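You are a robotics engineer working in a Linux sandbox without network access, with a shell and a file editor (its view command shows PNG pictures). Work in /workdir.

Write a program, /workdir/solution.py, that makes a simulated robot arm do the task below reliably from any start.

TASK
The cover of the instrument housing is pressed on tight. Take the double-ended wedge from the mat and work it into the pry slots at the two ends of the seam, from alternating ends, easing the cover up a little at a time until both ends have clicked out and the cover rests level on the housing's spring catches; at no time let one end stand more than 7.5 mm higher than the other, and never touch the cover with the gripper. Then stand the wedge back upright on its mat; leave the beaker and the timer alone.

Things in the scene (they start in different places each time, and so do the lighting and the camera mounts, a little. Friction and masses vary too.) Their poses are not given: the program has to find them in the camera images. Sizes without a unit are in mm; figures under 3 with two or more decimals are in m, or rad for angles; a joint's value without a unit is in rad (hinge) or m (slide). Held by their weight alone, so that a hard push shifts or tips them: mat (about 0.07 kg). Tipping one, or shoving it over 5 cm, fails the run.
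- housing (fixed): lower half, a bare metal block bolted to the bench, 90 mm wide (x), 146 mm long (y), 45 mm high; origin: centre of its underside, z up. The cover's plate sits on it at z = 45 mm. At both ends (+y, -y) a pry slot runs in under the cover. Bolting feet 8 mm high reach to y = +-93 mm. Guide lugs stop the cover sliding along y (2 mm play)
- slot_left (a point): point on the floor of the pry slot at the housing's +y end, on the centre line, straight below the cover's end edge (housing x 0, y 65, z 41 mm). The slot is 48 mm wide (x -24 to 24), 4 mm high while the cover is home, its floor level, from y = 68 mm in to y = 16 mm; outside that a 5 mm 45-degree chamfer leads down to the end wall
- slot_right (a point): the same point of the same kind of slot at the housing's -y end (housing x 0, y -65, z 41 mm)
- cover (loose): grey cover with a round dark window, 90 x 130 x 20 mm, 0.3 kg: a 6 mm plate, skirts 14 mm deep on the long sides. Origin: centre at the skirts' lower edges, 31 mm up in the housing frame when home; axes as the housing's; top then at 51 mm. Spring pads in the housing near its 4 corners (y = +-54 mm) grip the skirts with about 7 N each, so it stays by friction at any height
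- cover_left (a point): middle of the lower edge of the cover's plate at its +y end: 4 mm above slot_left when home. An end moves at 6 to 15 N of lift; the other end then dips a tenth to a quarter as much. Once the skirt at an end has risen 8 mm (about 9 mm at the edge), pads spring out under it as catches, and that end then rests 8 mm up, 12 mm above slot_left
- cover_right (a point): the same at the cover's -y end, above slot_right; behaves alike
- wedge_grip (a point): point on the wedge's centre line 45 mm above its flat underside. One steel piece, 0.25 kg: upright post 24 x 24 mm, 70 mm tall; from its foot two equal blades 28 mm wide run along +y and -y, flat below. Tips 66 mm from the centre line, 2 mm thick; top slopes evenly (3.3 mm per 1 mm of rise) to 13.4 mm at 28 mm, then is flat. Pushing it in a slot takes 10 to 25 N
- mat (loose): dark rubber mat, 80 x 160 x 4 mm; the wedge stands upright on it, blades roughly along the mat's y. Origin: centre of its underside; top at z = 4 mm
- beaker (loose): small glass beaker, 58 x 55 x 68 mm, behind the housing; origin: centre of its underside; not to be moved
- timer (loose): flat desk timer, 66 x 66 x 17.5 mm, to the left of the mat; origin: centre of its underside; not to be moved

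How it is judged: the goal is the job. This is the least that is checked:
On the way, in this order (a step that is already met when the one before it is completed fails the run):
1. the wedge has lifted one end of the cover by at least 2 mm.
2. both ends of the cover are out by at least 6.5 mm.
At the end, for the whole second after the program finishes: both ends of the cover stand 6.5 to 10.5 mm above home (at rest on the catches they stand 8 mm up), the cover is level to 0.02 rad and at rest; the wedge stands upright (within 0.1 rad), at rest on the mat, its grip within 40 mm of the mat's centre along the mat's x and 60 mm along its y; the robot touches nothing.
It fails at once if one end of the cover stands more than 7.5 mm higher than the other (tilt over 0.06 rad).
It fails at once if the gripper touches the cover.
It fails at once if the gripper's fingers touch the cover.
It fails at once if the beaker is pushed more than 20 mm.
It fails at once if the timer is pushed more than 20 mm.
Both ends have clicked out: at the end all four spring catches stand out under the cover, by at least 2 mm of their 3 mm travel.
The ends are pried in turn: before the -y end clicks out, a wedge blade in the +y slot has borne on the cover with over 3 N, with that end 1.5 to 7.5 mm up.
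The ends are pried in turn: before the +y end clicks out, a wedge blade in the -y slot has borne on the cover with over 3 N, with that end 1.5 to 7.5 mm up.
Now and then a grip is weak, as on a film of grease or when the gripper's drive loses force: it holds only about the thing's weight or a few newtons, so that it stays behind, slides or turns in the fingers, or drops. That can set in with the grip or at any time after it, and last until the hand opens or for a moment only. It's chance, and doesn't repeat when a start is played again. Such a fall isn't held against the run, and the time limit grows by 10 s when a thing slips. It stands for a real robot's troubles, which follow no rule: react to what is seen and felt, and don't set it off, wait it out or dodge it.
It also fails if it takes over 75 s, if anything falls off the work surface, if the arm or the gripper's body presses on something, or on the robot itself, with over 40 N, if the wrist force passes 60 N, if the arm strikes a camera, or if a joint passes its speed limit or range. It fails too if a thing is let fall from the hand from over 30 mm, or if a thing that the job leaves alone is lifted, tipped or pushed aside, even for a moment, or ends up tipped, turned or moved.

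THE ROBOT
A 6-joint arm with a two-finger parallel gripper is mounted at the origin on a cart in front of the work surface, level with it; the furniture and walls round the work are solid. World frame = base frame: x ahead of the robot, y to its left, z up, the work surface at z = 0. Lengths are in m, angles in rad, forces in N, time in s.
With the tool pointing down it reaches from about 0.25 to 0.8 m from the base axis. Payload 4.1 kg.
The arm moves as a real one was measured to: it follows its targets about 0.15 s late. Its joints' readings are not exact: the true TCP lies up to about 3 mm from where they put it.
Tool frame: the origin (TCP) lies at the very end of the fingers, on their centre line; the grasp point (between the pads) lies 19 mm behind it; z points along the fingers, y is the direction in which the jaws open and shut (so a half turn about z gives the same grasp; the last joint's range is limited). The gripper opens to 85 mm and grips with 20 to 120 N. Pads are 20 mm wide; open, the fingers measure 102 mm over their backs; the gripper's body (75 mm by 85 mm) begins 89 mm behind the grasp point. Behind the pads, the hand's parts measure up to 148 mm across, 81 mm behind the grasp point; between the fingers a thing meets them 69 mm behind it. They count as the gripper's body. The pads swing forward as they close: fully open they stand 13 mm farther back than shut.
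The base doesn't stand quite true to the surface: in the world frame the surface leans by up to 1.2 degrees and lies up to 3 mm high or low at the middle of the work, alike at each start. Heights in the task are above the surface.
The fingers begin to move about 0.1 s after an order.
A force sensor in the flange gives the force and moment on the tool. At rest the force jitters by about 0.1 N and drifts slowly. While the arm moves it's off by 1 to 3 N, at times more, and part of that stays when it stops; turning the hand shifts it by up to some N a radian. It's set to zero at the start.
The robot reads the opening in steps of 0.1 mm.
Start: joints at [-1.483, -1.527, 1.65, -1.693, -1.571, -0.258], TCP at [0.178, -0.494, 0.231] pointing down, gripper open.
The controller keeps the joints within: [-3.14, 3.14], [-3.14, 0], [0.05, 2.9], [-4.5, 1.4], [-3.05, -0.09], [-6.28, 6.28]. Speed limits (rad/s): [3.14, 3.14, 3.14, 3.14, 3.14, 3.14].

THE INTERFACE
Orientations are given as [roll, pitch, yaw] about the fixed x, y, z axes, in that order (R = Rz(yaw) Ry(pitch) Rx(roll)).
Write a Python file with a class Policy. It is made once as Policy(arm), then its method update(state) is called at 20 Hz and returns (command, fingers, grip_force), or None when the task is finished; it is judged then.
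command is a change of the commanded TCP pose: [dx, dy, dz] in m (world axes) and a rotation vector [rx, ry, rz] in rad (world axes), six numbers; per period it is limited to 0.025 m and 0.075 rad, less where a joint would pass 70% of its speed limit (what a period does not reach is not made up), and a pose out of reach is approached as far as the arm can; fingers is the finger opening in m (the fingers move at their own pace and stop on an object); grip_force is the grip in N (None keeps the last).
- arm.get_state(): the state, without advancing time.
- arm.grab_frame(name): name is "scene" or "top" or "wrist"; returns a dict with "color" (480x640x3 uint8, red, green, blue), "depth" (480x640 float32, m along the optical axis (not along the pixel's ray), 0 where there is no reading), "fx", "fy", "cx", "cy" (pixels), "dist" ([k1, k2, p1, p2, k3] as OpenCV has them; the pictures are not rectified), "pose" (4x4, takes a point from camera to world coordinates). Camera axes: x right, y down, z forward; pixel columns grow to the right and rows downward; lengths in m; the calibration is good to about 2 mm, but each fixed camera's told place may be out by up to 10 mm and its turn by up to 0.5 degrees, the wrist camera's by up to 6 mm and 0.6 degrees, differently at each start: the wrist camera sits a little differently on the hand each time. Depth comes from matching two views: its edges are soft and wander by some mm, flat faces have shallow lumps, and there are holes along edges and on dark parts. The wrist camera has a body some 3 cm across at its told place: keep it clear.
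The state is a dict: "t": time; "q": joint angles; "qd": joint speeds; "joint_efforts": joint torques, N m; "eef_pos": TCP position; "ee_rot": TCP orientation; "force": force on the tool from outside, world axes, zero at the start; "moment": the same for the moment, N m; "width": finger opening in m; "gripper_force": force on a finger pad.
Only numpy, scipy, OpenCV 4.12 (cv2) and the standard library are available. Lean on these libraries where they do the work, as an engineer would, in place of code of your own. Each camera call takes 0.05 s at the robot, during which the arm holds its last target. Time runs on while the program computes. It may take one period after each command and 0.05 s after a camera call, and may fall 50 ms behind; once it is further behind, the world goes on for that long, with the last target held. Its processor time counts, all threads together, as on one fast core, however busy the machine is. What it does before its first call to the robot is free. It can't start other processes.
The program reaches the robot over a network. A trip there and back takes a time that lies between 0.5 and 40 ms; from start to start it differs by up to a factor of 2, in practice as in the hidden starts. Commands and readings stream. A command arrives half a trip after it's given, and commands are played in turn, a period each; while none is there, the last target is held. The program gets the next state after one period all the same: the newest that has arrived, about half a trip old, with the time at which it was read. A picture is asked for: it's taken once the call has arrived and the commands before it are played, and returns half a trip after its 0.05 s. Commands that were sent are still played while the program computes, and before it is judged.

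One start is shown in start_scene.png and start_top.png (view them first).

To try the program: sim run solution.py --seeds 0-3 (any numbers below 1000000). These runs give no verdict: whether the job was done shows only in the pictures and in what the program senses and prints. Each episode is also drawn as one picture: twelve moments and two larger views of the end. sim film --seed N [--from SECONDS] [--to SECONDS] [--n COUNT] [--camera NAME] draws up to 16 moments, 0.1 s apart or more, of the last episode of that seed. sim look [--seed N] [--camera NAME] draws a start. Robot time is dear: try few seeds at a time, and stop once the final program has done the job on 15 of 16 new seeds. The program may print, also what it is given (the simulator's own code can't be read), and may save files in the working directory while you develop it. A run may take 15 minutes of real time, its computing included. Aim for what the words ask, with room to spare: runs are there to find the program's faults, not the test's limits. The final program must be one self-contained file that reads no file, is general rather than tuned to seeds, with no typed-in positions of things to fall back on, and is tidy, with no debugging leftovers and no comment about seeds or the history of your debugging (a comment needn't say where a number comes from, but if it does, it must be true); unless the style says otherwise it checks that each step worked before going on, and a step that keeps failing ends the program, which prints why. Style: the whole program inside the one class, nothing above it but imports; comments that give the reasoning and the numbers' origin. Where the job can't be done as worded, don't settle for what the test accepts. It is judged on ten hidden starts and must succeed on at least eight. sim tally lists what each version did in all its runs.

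View /workdir/start_scene.png

View /workdir/start_top.png

```bash
cd /workdir; ls -la; sim --help; sim run --help; nproc; python3 -c "import matplotlib; print(matplotlib.__version__)"
```

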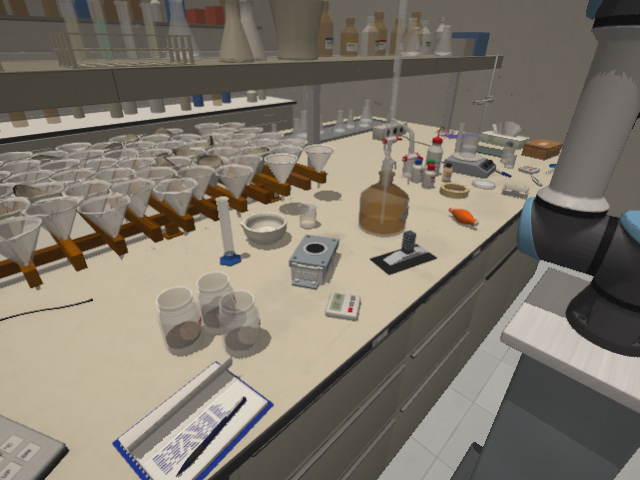

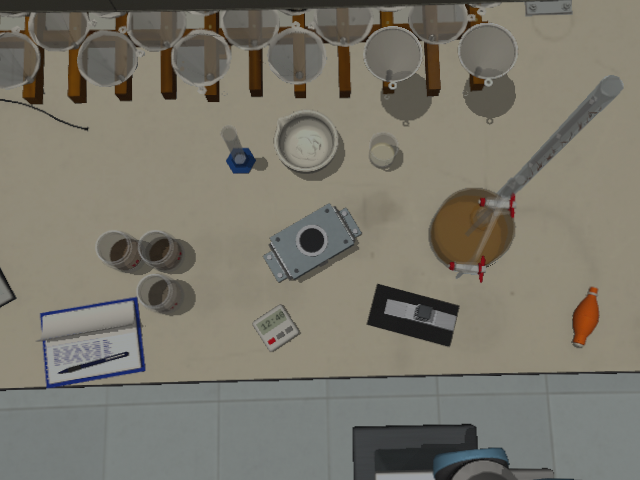

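```text
total 728
drwxr-xr-x  3 agent agent   4096 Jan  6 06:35 .
drwxr-xr-x 23 root  root    4096 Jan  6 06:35 ..
drwxr-xr-x  2 agent agent   4096 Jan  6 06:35 pics
-rw-r--r--  1 agent agent 422724 Jan  1  1970 start_scene.png
-rw-r--r--  1 agent agent 305122 Jan  1  1970 start_top.png
usage: sim [-h] {run,look,film,tally} ...

positional arguments:
  {run,look,film,tally}

options:
  -h, --help            show this help message and exit
usage: sim run [-h] [--seeds SEEDS] [--film] program

positional arguments:
  program

options:
  -h, --help     show this help message and exit
  --seeds SEEDS
  --film
4
Traceback (most recent call last):
  File "<string>", line 1, in <module>
    import matplotlib; print(matplotlib.__version__)
    ^^^^^^^^^^^^^^^^^
ModuleNotFoundError: No module named 'matplotlib'
```

```bash
cd /workdir; sim look --help; sim film --help; for s in 1 2 3 4 5 6; do sim look --seed $s --camera top; done; sim look --seed 1 --camera wrist; ls pics
```

```text
usage: sim look [-h] [--seed SEED] [--camera CAMERA]

options:
  -h, --help       show this help message and exit
  --seed SEED
  --camera CAMERA
usage: sim film [-h] [--seed SEED] [--from START] [--to STOP] [--n N]
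                [--camera CAMERA]

options:
  -h, --help       show this help message and exit
  --seed SEED
  --from START
  --to STOP
  --n N
  --camera CAMERA
picture: /workdir/pics/look_1.png
picture: /workdir/pics/look_2.png
picture: /workdir/pics/look_3.png
picture: /workdir/pics/look_4.png
picture: /workdir/pics/look_5.png
picture: /workdir/pics/look_6.png
picture: /workdir/pics/look_7.png
look_1.png
look_2.png
look_3.png
look_4.png
look_5.png
look_6.png
look_7.png
```

```bash
cd /workdir; python3 -c "
import cv2,numpy as np
im=[cv2.imread(f'pics/look_{i}.png') for i in range(1,7)]
print(im[0].shape)
cv2.imwrite('m.png',np.vstack([np.hstack(im[:3]),np.hstack(im[3:])]))"
```

View /workdir/m.png

View /workdir/pics/look_7.png

```text
(480, 640, 3)
```

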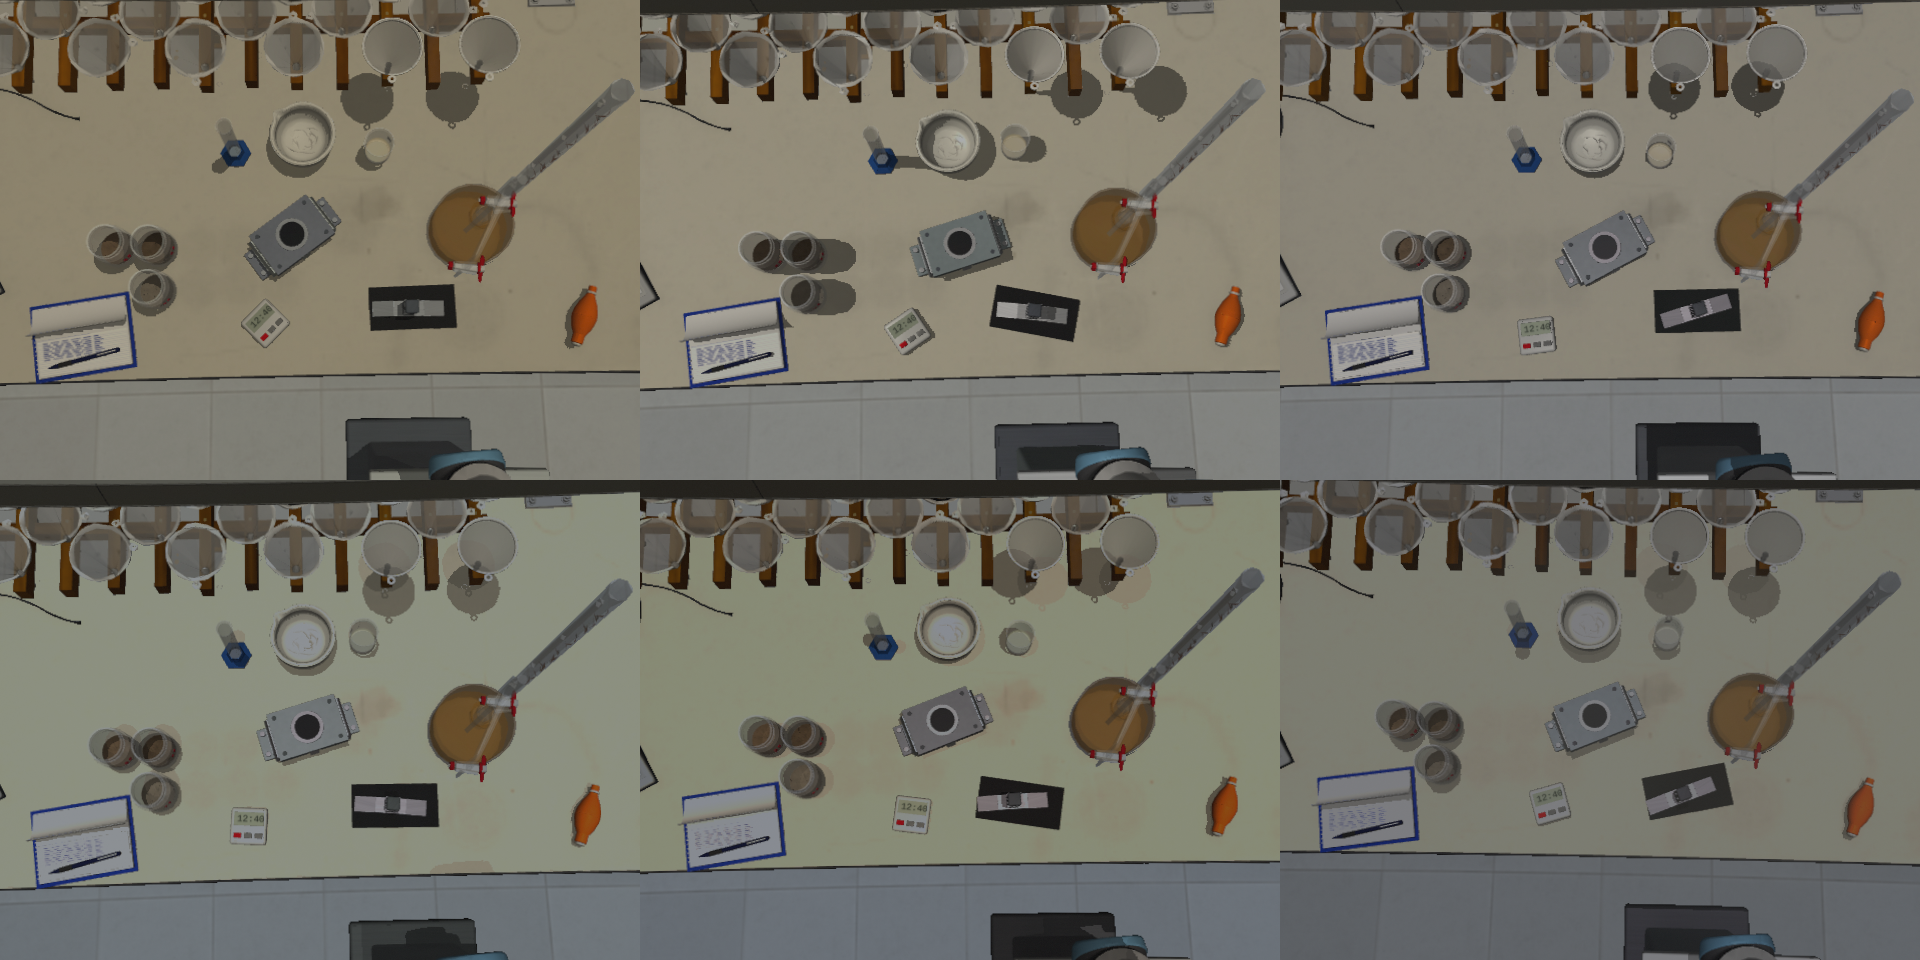

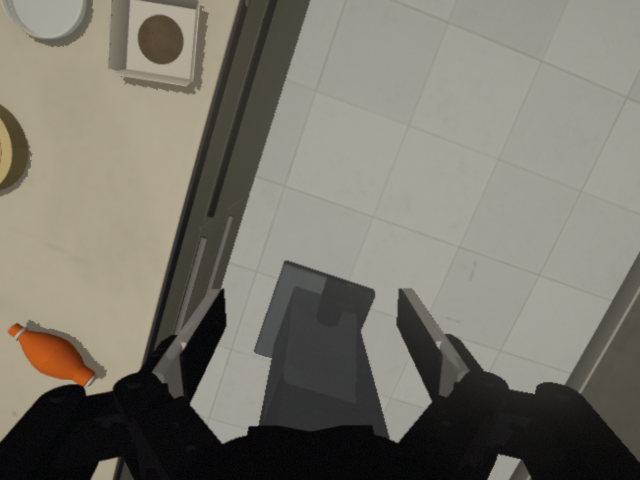

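```bash
cd /workdir; mkdir -p d; cat > p0.py <<'E'
import numpy as np, pickle, time
class Policy:
    def __init__(s, arm):
        s.arm=arm
    def update(s, st):
        fr={n:s.arm.grab_frame(n) for n in ('top','scene','wrist')}
        np.set_printoptions(precision=4,suppress=True)
        print(st)
        for n,f in fr.items(): print(n,{k:v for k,v in f.items() if k not in('color','depth')})
        pickle.dump((st,fr),open('d/s%d.pkl'%(time.time()*1000),'wb'))
        return None
E
sim run p0.py --seeds 0-1; ls d pics
```

```text
seed 0: ran (1.51 s)
  peaks (forces smoothed over 0.04 s; joint_speed as a share of its limit): {'wrist_N': 0.03, 'joint_speed': 0.0}
  printed:
    {'t': 0.0, 'q': array([-1.4831, -1.5271,  1.6496, -1.6932, -1.5708, -0.2581]), 'qd': array([ 0.0006, -0.0001, -0.0009, -0.0004, -0.0008, -0.0001]), 'joint_efforts': array([ -0.2375, -24.3534, -22.997 ,  -2.5797,  -0.0067,   0.0172]), 'eef_pos': array([ 0.1779, -0.4939,  0.2312]), 'ee_rot': array([-3.1416,  0.0001, -1.225 ]), 'force': array([0., 0., 0.]), 'moment': array([-0.    , -0.0006,  0.0004]), 'gripper_force': 0.0, 'width': 0.085412}
    top {'fx': 724.2546520078249, 'fy': 724.2546520078249, 'cx': 330.76192212865385, 'cy': 238.40663973561547, 'dist': array([0.0939, 0.    , 0.    , 0.    , 0.    ]), 'pose': array([[-0.0002, -0.9834,  0.1813,  0.3541],
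           [-0.9999,  0.0022,  0.0104,  0.2303],
           [-0.0106, -0.1812, -0.9834,  1.3572],
           [ 0.    ,  0.    ,  0.    ,  1.    ]])}
    scene {'fx': 346.3835646392184, 'fy': 346.3835646392184, 'cx': 321.9918470036043, 'cy': 236.0517813787466, 'dist': array([-0.0053,  0.    ,  0.    ,  0.    ,  0.    ]), 'pose': array([[-0.7502, -0.3097,  0.5842,  0.0698],
           [-0.6603,  0.3958, -0.6382,  0.7423],
           [-0.0336, -0.8645, -0.5014,  0.4771],
           [ 0.    ,  0.    ,  0.    ,  1.    ]])}
    wrist {'fx': 379.23224716656534, 'fy': 379.23224716656534, 'cx': 312.97272630948174, 'cy': 242.8798443605297, 'dist': array([-0.0311,  0.    ,  0.    ,  0.    ,  0.    ]), 'pose': array([[-0.9407, -0.3284, -0.0849,  0.2069],
           [-0.3392,  0.9102,  0.2378, -0.5639],
           [-0.0008,  0.2525, -0.9676,  0.4194],
           [ 0.    ,  0.    ,  0.    ,  1.    ]])}
seed 1: ran (1.6 s, 0.1 s of it while the program computed)
  peaks (forces smoothed over 0.04 s; joint_speed as a share of its limit): {'wrist_N': 0.03, 'joint_speed': 0.0}
  printed:
    {'t': 0.0, 'q': array([-1.4831, -1.5271,  1.6496, -1.6932, -1.5708, -0.2581]), 'qd': array([-0.0001,  0.0004, -0.0007,  0.    ,  0.0012,  0.0008]), 'joint_efforts': array([ -0.2282, -24.4096, -22.9758,  -2.5733,   0.0406,   0.04  ]), 'eef_pos': array([ 0.1779, -0.4939,  0.2312]), 'ee_rot': array([-3.1416,  0.0001, -1.225 ]), 'force': array([0., 0., 0.]), 'moment': array([0.007 , 0.0046, 0.0026]), 'gripper_force': 0.0, 'width': 0.085412}
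    top {'fx': 724.2546520078249, 'fy': 724.2546520078249, 'cx': 330.76192212865385, 'cy': 238.40663973561547, 'dist': array([0.0939, 0.    , 0.    , 0.    , 0.    ]), 'pose': array([[-0.0189, -0.9873,  0.1574,  0.3489],
           [-0.9998,  0.0205,  0.0084,  0.2212],
           [-0.0115, -0.1572, -0.9875,  1.3494],
           [ 0.    ,  0.    ,  0.    ,  1.    ]])}
    scene {'fx': 346.3835646392184, 'fy': 346.3835646392184, 'cx': 321.9918470036043, 'cy': 236.0517813787466, 'dist': array([-0.0053,  0.    ,  0.    ,  0.    ,  0.    ]), 'pose': array([[-0.7156, -0.3406,  0.6098,  0.0877],
           [-0.6983,  0.3696, -0.613 ,  0.7618],
           [-0.0166, -0.8645, -0.5024,  0.4762],
           [ 0.    ,  0.    ,  0.    ,  1.    ]])}
    wrist {'fx': 379.23224716656534, 'fy': 379.23224716656534, 'cx': 312.97272630948174, 'cy': 242.8798443605297, 'dist': array([-0.0311,  0.    ,  0.    ,  0.    ,  0.    ]), 'pose': array([[-0.9407, -0.3284, -0.0849,  0.2069],
           [-0.3392,  0.9102,  0.2378, -0.5639],
           [-0.0008,  0.2525, -0.9676,  0.4194],
           [ 0.    ,  0.    ,  0.    ,  1.    ]])}
2 run
d:
s1799217468398.pkl
s1799217471115.pkl

pics:
look_1.png
look_2.png
look_3.png
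look_4.png
look_5.png
look_6.png
look_7.png
```

```bash
cd /workdir; cat > u.py <<'E'
import numpy as np, cv2, pickle, glob
np.set_printoptions(precision=4,suppress=True,linewidth=160)
def cloud(f):
    K=np.array([[f['fx'],0,f['cx']],[0,f['fy'],f['cy']],[0,0,1]])
    u,v=np.meshgrid(np.arange(640.),np.arange(480.))
    n=cv2.undistortPoints(np.stack([u,v],-1).reshape(-1,1,2),K,f['dist']).reshape(480,640,2)
    d=f['depth']
    P=np.dstack([n[...,0]*d,n[...,1]*d,d])
    W=P@f['pose'][:3,:3].T+f['pose'][:3,3]
    W[d<=0]=np.nan
    return W
def cm(z,a,b):
    im=cv2.applyColorMap(np.clip((np.nan_to_num(z)-a)/(b-a)*255,0,255).astype(np.uint8),cv2.COLORMAP_TURBO)
    im[np.isnan(z)]=0
    return im
E
python3 -c "
from u import *
st,fr=pickle.load(open(sorted(glob.glob('d/s*'))[0],'rb'))
W=cloud(fr['top']);S=cloud(fr['scene'])
a=np.hstack([cm(W[...,2],-.02,.12),cm(S[...,2],-.02,.5)])
b=np.hstack([cv2.resize(fr['top']['color'][180:372,240:496,::-1],None,fx=2.5,fy=2.5,interpolation=cv2.INTER_CUBIC),cv2.resize(cm(W[180:372,240:496,2],-.02,.08),None,fx=2.5,fy=2.5,interpolation=0)])
cv2.imwrite('m.png',np.vstack([a,b]))
for n,p in dict(h=(311,240),w=(424,313),bot=(472,228),botl=(432,228),tap=(455,268),tap2=(482,270),tap3=(485,203),top=(610,87),j1=(157,250),j2=(158,293),tim=(276,328),bk=(383,153),mortar=(305,168),cyl=(240,160),edge=(320,375)).items(): print(n,W[p[1],p[0]])
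for n,p in dict(bot=(384,200),neck=(386,165),b=(395,100),t=(402,20),tap=(412,158),j=(238,310),sh=(300,70)).items(): print(n,S[p[1],p[0]])
"
```

View /workdir/m.png

```text
h [0.554  0.2683 0.0492]
w [0.4202 0.0644 0.0121]
bot [ 0.5559 -0.0082  0.1323]
botl [0.5681 0.0508 0.0695]
tap [0.476  0.0409 0.2393]
tap2 [0.4719 0.0005 0.2415]
tap3 [ 0.5727 -0.0059  0.2586]
top [nan nan nan]
j1 [0.543  0.5494 0.0394]
j2 [nan nan nan]
tim [0.398  0.3359 0.0136]
bk [0.7233 0.1305 0.0159]
mortar [0.6996 0.2791 0.0077]
cyl [0.7171 0.4025 0.0103]
edge [nan nan nan]
bot [0.5709 0.0362 0.0881]
neck [ 0.9146 -0.4738 -0.0193]
b [ 2.0453 -2.2295 -0.0719]
t [ 1.1793 -0.9091  0.5332]
tap [ 0.7913 -0.4723  0.038 ]
j [0.4986 0.551  0.0814]
sh [0.8594 0.0587 0.3948]
```

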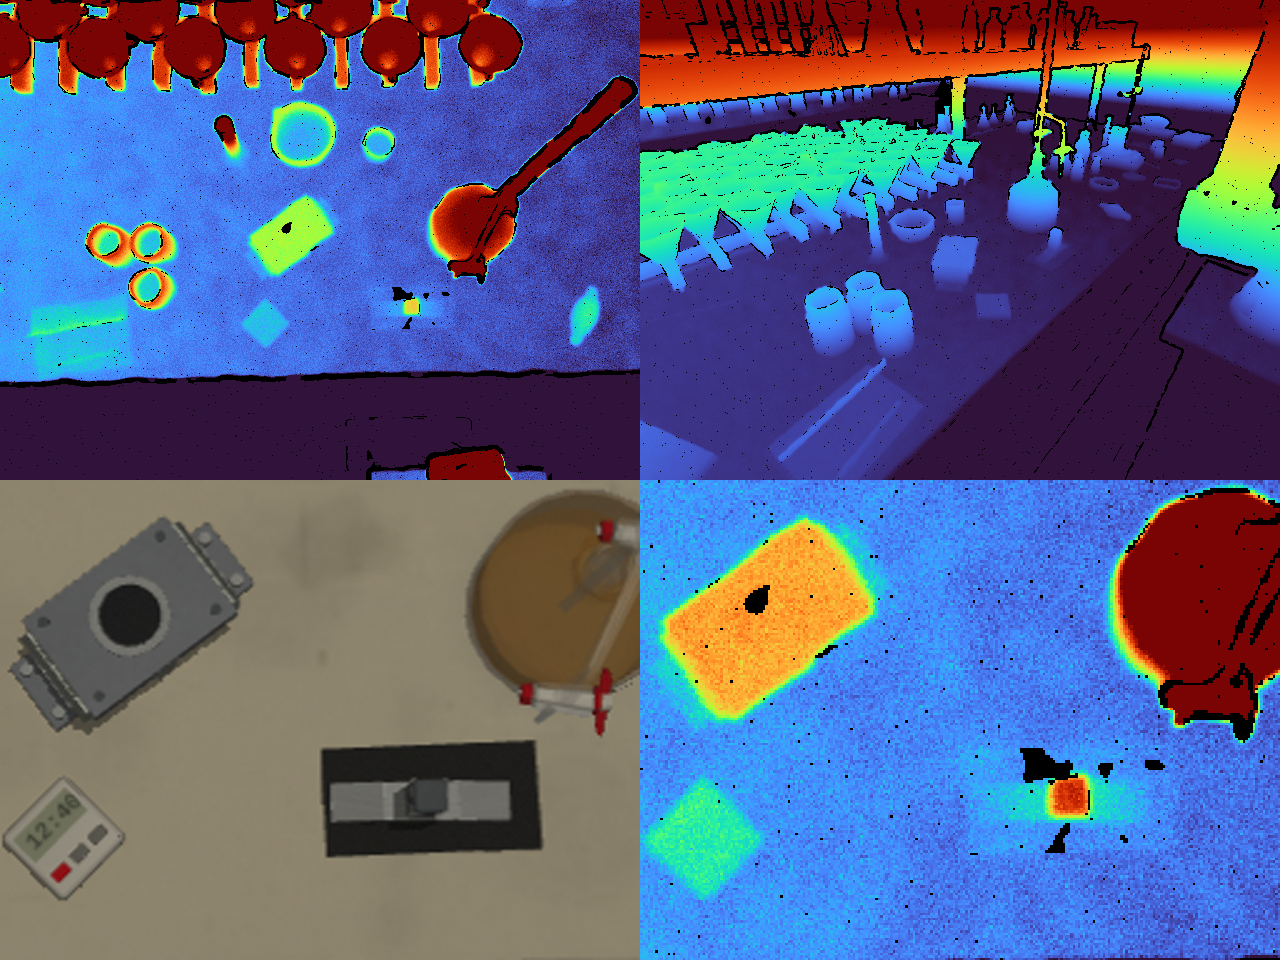

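```bash
cd /workdir; for s in $(seq 7 24); do sim look --seed $s --camera top >/dev/null; done; python3 -c "
import cv2,numpy as np
im=[cv2.resize(cv2.imread(f'pics/look_{i}.png')[120:370,130:530],None,fx=1.2,fy=1.2) for i in range(8,26)]+[np.zeros((300,480,3),np.uint8)]*2
cv2.imwrite('m.png',np.vstack([np.hstack(im[i:i+4]) for i in range(0,20,4)]))
from u import *
pts=[]
for fn in glob.glob('d/s*'):
  st,fr=pickle.load(open(fn,'rb'))
  for n in ('top','scene'): pts.append(cloud(fr[n]).reshape(-1,3))
P=np.vstack(pts);P=P[np.isfinite(P[:,0])]
P=P[(P[:,0]>.3)&(P[:,0]<.8)&(P[:,1]>-.15)&(P[:,1]<.7)&(P[:,2]>.02)]
out=[]
for a,b,o,Q in ((0,2,(.3,0),P[P[:,1]<.1]),(1,2,(-.15,0),P[(P[:,1]<.35)&(P[:,0]<.66)])):
  im=np.full((900,500,3),255,np.uint8)
  for k in range(0,900,50): cv2.line(im,(0,899-k),(500,899-k),(200,200,200));cv2.line(im,(k,0),(k,900),(200,200,200));cv2.putText(im,'%.2f'%(o[0]+k/1000),(k,12),0,.4,(0,0,255));cv2.putText(im,'%.2f'%(k/1000),(0,899-k),0,.4,(0,0,255))
  u=((Q[:,a]-o[0])*1000).astype(int);v=899-(Q[:,b]*1000).astype(int);m=(u>=0)&(u<500)&(v>=0)&(v<900)
  im[v[m],u[m]]=0;out.append(im)
cv2.imwrite('m2.png',np.hstack(out))
"
```

View /workdir/m.png

View /workdir/m2.png

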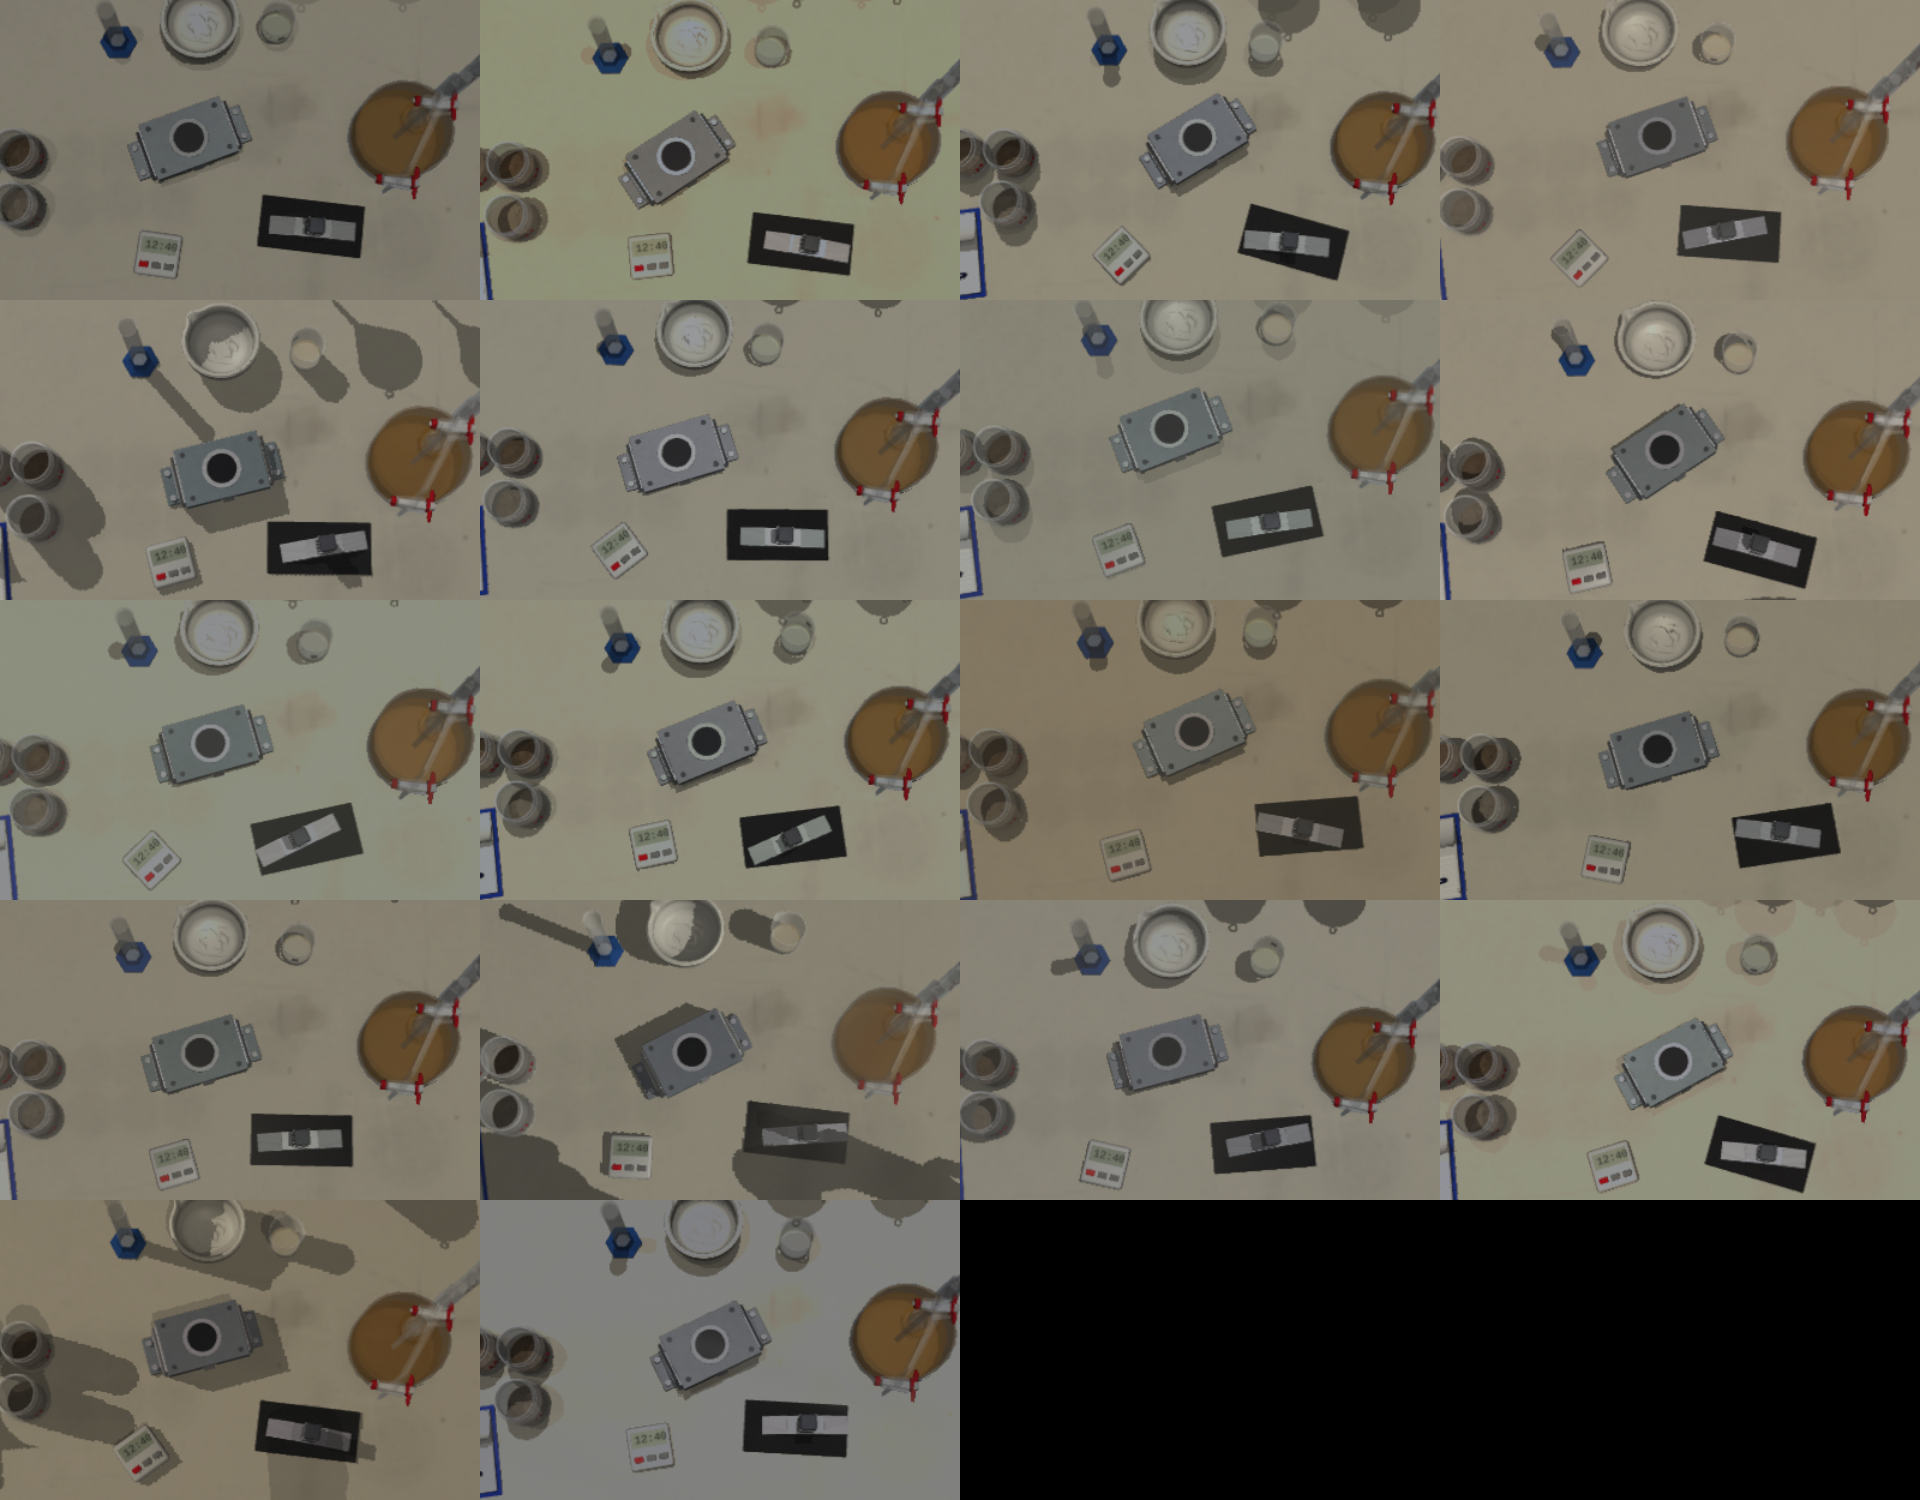

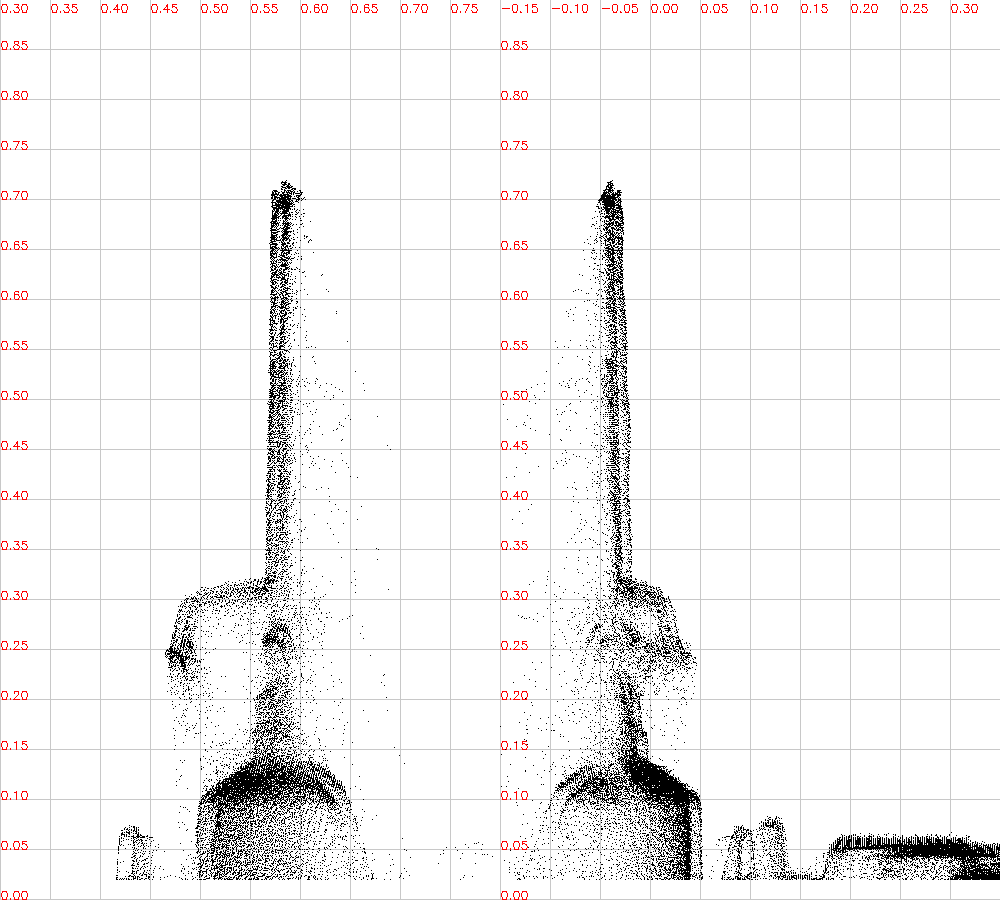

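```bash
cd /workdir; cat > k.py <<'E'
from u import *
from scipy.spatial.transform import Rotation as Ro
from scipy.optimize import least_squares
d=[.1625,0,0,.1333,.0997,.0996];a=[0,-.425,-.3922,0,0,0];al=[np.pi/2,0,0,np.pi/2,-np.pi/2,0]
def fk(q):
    T=np.diag([-1.,-1,1,1]);o=[]
    for i in range(6):
        c,s,ca,sa=np.cos(q[i]),np.sin(q[i]),np.cos(al[i]),np.sin(al[i])
        T=T@np.array([[c,-s*ca,s*sa,a[i]*c],[s,c*ca,-c*sa,a[i]*s],[0,sa,ca,d[i]],[0,0,0,1]]);o.append(T)
    return o
q0=np.array([-1.4831,-1.5271,1.6496,-1.6932,-1.5708,-0.2581])
T0=np.eye(4);T0[:3,:3]=Ro.from_euler('xyz',[-3.1416,0.0001,-1.225]).as_matrix();T0[:3,3]=[.1779,-.4939,.2312]
X=np.linalg.inv(fk(q0)[-1])@T0
def ik(p,R):
    f=lambda q:np.r_[(fk(q)[-1]@X)[:3,3]-p,Ro.from_matrix((fk(q)[-1]@X)[:3,:3]@R.T).as_rotvec()]
    return least_squares(f,[0,-1.4,1.7,-1.8,-1.57,2.8]).x
def seg(a,b,n=25): return np.linspace(a,b,n)
B=[(seg([.575,-.03,.1],[.58,-.04,.72],60),.012),(seg([.57,-.03,.31],[.49,.01,.30]),.008),(seg([.49,.01,.30],[.475,.02,.23]),.008),(seg([.475,-.01,.245],[.475,.04,.245]),.012),(seg([.575,-.025,0],[.575,-.025,.06]),.078)]
def clear(p,R):
    q=ik(p,R);F=fk(q);z=F[1][:3,2];P=[f[:3,3] for f in F]
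    z=(P[3]-P[2])/.1333
    C=dict(fore=(seg(P[1],P[2]),.04),w1=(seg(P[2]-.02*z,P[3]),.04),w2=(seg(P[3],P[4]),.042),w3=(seg(P[4],p-R[:,2]*.13),.043),cam=(seg(p+R@[.076,0,-.188],p+R@[.076,0,-.188]),.02))
    return {k:int(1000*min(np.linalg.norm(s[:,None]-b[None],axis=2).min()-r-rb for b,rb in B)) for k,(s,r) in C.items()}
if __name__=='__main__':
  print(X)
  for c in ((.545,.26),(.565,.26),(.555,.28)):
   for yaw in (14,25,36):
    for lean in (-15,0,15):
      y=np.radians(yaw);p=np.array([c[0]+.138*np.sin(y),c[1]-.138*np.cos(y),.072])
      R=Ro.from_euler('z',y).as_matrix()@Ro.from_euler('y',np.radians(lean)).as_matrix()@np.diag([-1,1,-1.])
      print(c,yaw,lean,clear(p,R))
  for p in ((.44,.08,.035),(.42,.08,.035),(.44,.08,.12)):
    for lean in (-15,0,15): print(p,lean,clear(np.array(p),Ro.from_euler('y',np.radians(lean)).as_matrix()@np.diag([-1,1,-1.])))
E
python3 k.py
```

```text
[[ 0.      1.      0.     -0.0006]
 [-1.      0.      0.     -0.0003]
 [ 0.     -0.      1.      0.2084]
 [ 0.      0.      0.      1.    ]]
(0.545, 0.26) 14 -15 {'fore': 58, 'w1': 53, 'w2': 68, 'w3': 38, 'cam': 27}
(0.545, 0.26) 14 0 {'fore': 34, 'w1': 32, 'w2': 92, 'w3': 79, 'cam': 43}
(0.545, 0.26) 14 15 {'fore': -3, 'w1': -22, 'w2': 125, 'w3': 92, 'cam': 84}
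(0.545, 0.26) 25 -15 {'fore': 38, 'w1': 29, 'w2': 61, 'w3': 56, 'cam': 16}
(0.545, 0.26) 25 0 {'fore': 29, 'w1': 23, 'w2': 99, 'w3': 94, 'cam': 55}
(0.545, 0.26) 25 15 {'fore': 13, 'w1': -5, 'w2': 144, 'w3': 108, 'cam': 106}
(0.545, 0.26) 36 -15 {'fore': 21, 'w1': 10, 'w2': 60, 'w3': 75, 'cam': 32}
(0.545, 0.26) 36 0 {'fore': 15, 'w1': 2, 'w2': 112, 'w3': 108, 'cam': 78}
(0.545, 0.26) 36 15 {'fore': 34, 'w1': 23, 'w2': 168, 'w3': 128, 'cam': 131}
(0.565, 0.26) 14 -15 {'fore': 42, 'w1': 35, 'w2': 66, 'w3': 50, 'cam': 25}
(0.565, 0.26) 14 0 {'fore': 30, 'w1': 28, 'w2': 92, 'w3': 87, 'cam': 53}
(0.565, 0.26) 14 15 {'fore': -6, 'w1': -25, 'w2': 124, 'w3': 96, 'cam': 98}
(0.565, 0.26) 25 -15 {'fore': 25, 'w1': 14, 'w2': 59, 'w3': 69, 'cam': 26}
(0.565, 0.26) 25 0 {'fore': 12, 'w1': 3, 'w2': 102, 'w3': 98, 'cam': 70}
(0.565, 0.26) 25 15 {'fore': 12, 'w1': 2, 'w2': 146, 'w3': 114, 'cam': 122}
(0.565, 0.26) 36 -15 {'fore': 13, 'w1': 2, 'w2': 59, 'w3': 81, 'cam': 49}
(0.565, 0.26) 36 0 {'fore': 3, 'w1': -12, 'w2': 117, 'w3': 114, 'cam': 95}
(0.565, 0.26) 36 15 {'fore': 33, 'w1': 33, 'w2': 171, 'w3': 135, 'cam': 141}
(0.555, 0.28) 14 -15 {'fore': 42, 'w1': 40, 'w2': 83, 'w3': 59, 'cam': 45}
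(0.555, 0.28) 14 0 {'fore': 31, 'w1': 31, 'w2': 106, 'w3': 100, 'cam': 65}
(0.555, 0.28) 14 15 {'fore': 10, 'w1': -9, 'w2': 142, 'w3': 109, 'cam': 105}
(0.555, 0.28) 25 -15 {'fore': 21, 'w1': 18, 'w2': 76, 'w3': 76, 'cam': 38}
(0.555, 0.28) 25 0 {'fore': 27, 'w1': 15, 'w2': 114, 'w3': 111, 'cam': 77}
(0.555, 0.28) 25 15 {'fore': 29, 'w1': 15, 'w2': 162, 'w3': 126, 'cam': 126}
(0.555, 0.28) 36 -15 {'fore': 7, 'w1': 4, 'w2': 74, 'w3': 97, 'cam': 52}
(0.555, 0.28) 36 0 {'fore': 21, 'w1': 3, 'w2': 129, 'w3': 126, 'cam': 98}
(0.555, 0.28) 36 15 {'fore': 49, 'w1': 45, 'w2': 186, 'w3': 147, 'cam': 151}
(0.44, 0.08, 0.035) -15 {'fore': 187, 'w1': 172, 'w2': 95, 'w3': 41, 'cam': 137}
(0.44, 0.08, 0.035) 0 {'fore': 129, 'w1': 115, 'w2': 46, 'w3': -1, 'cam': 88}
(0.44, 0.08, 0.035) 15 {'fore': 63, 'w1': 45, 'w2': 32, 'w3': -9, 'cam': 40}
(0.42, 0.08, 0.035) -15 {'fore': 207, 'w1': 191, 'w2': 111, 'w3': 59, 'cam': 155}
(0.42, 0.08, 0.035) 0 {'fore': 146, 'w1': 134, 'w2': 58, 'w3': 13, 'cam': 106}
(0.42, 0.08, 0.035) 15 {'fore': 78, 'w1': 62, 'w2': 28, 'w3': -14, 'cam': 57}
(0.44, 0.08, 0.12) -15 {'fore': 217, 'w1': 204, 'w2': 138, 'w3': 24, 'cam': 134}
(0.44, 0.08, 0.12) 0 {'fore': 166, 'w1': 155, 'w2': 104, 'w3': -1, 'cam': 101}
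(0.44, 0.08, 0.12) 15 {'fore': 115, 'w1': 112, 'w2': 75, 'w3': -14, 'cam': 72}
```

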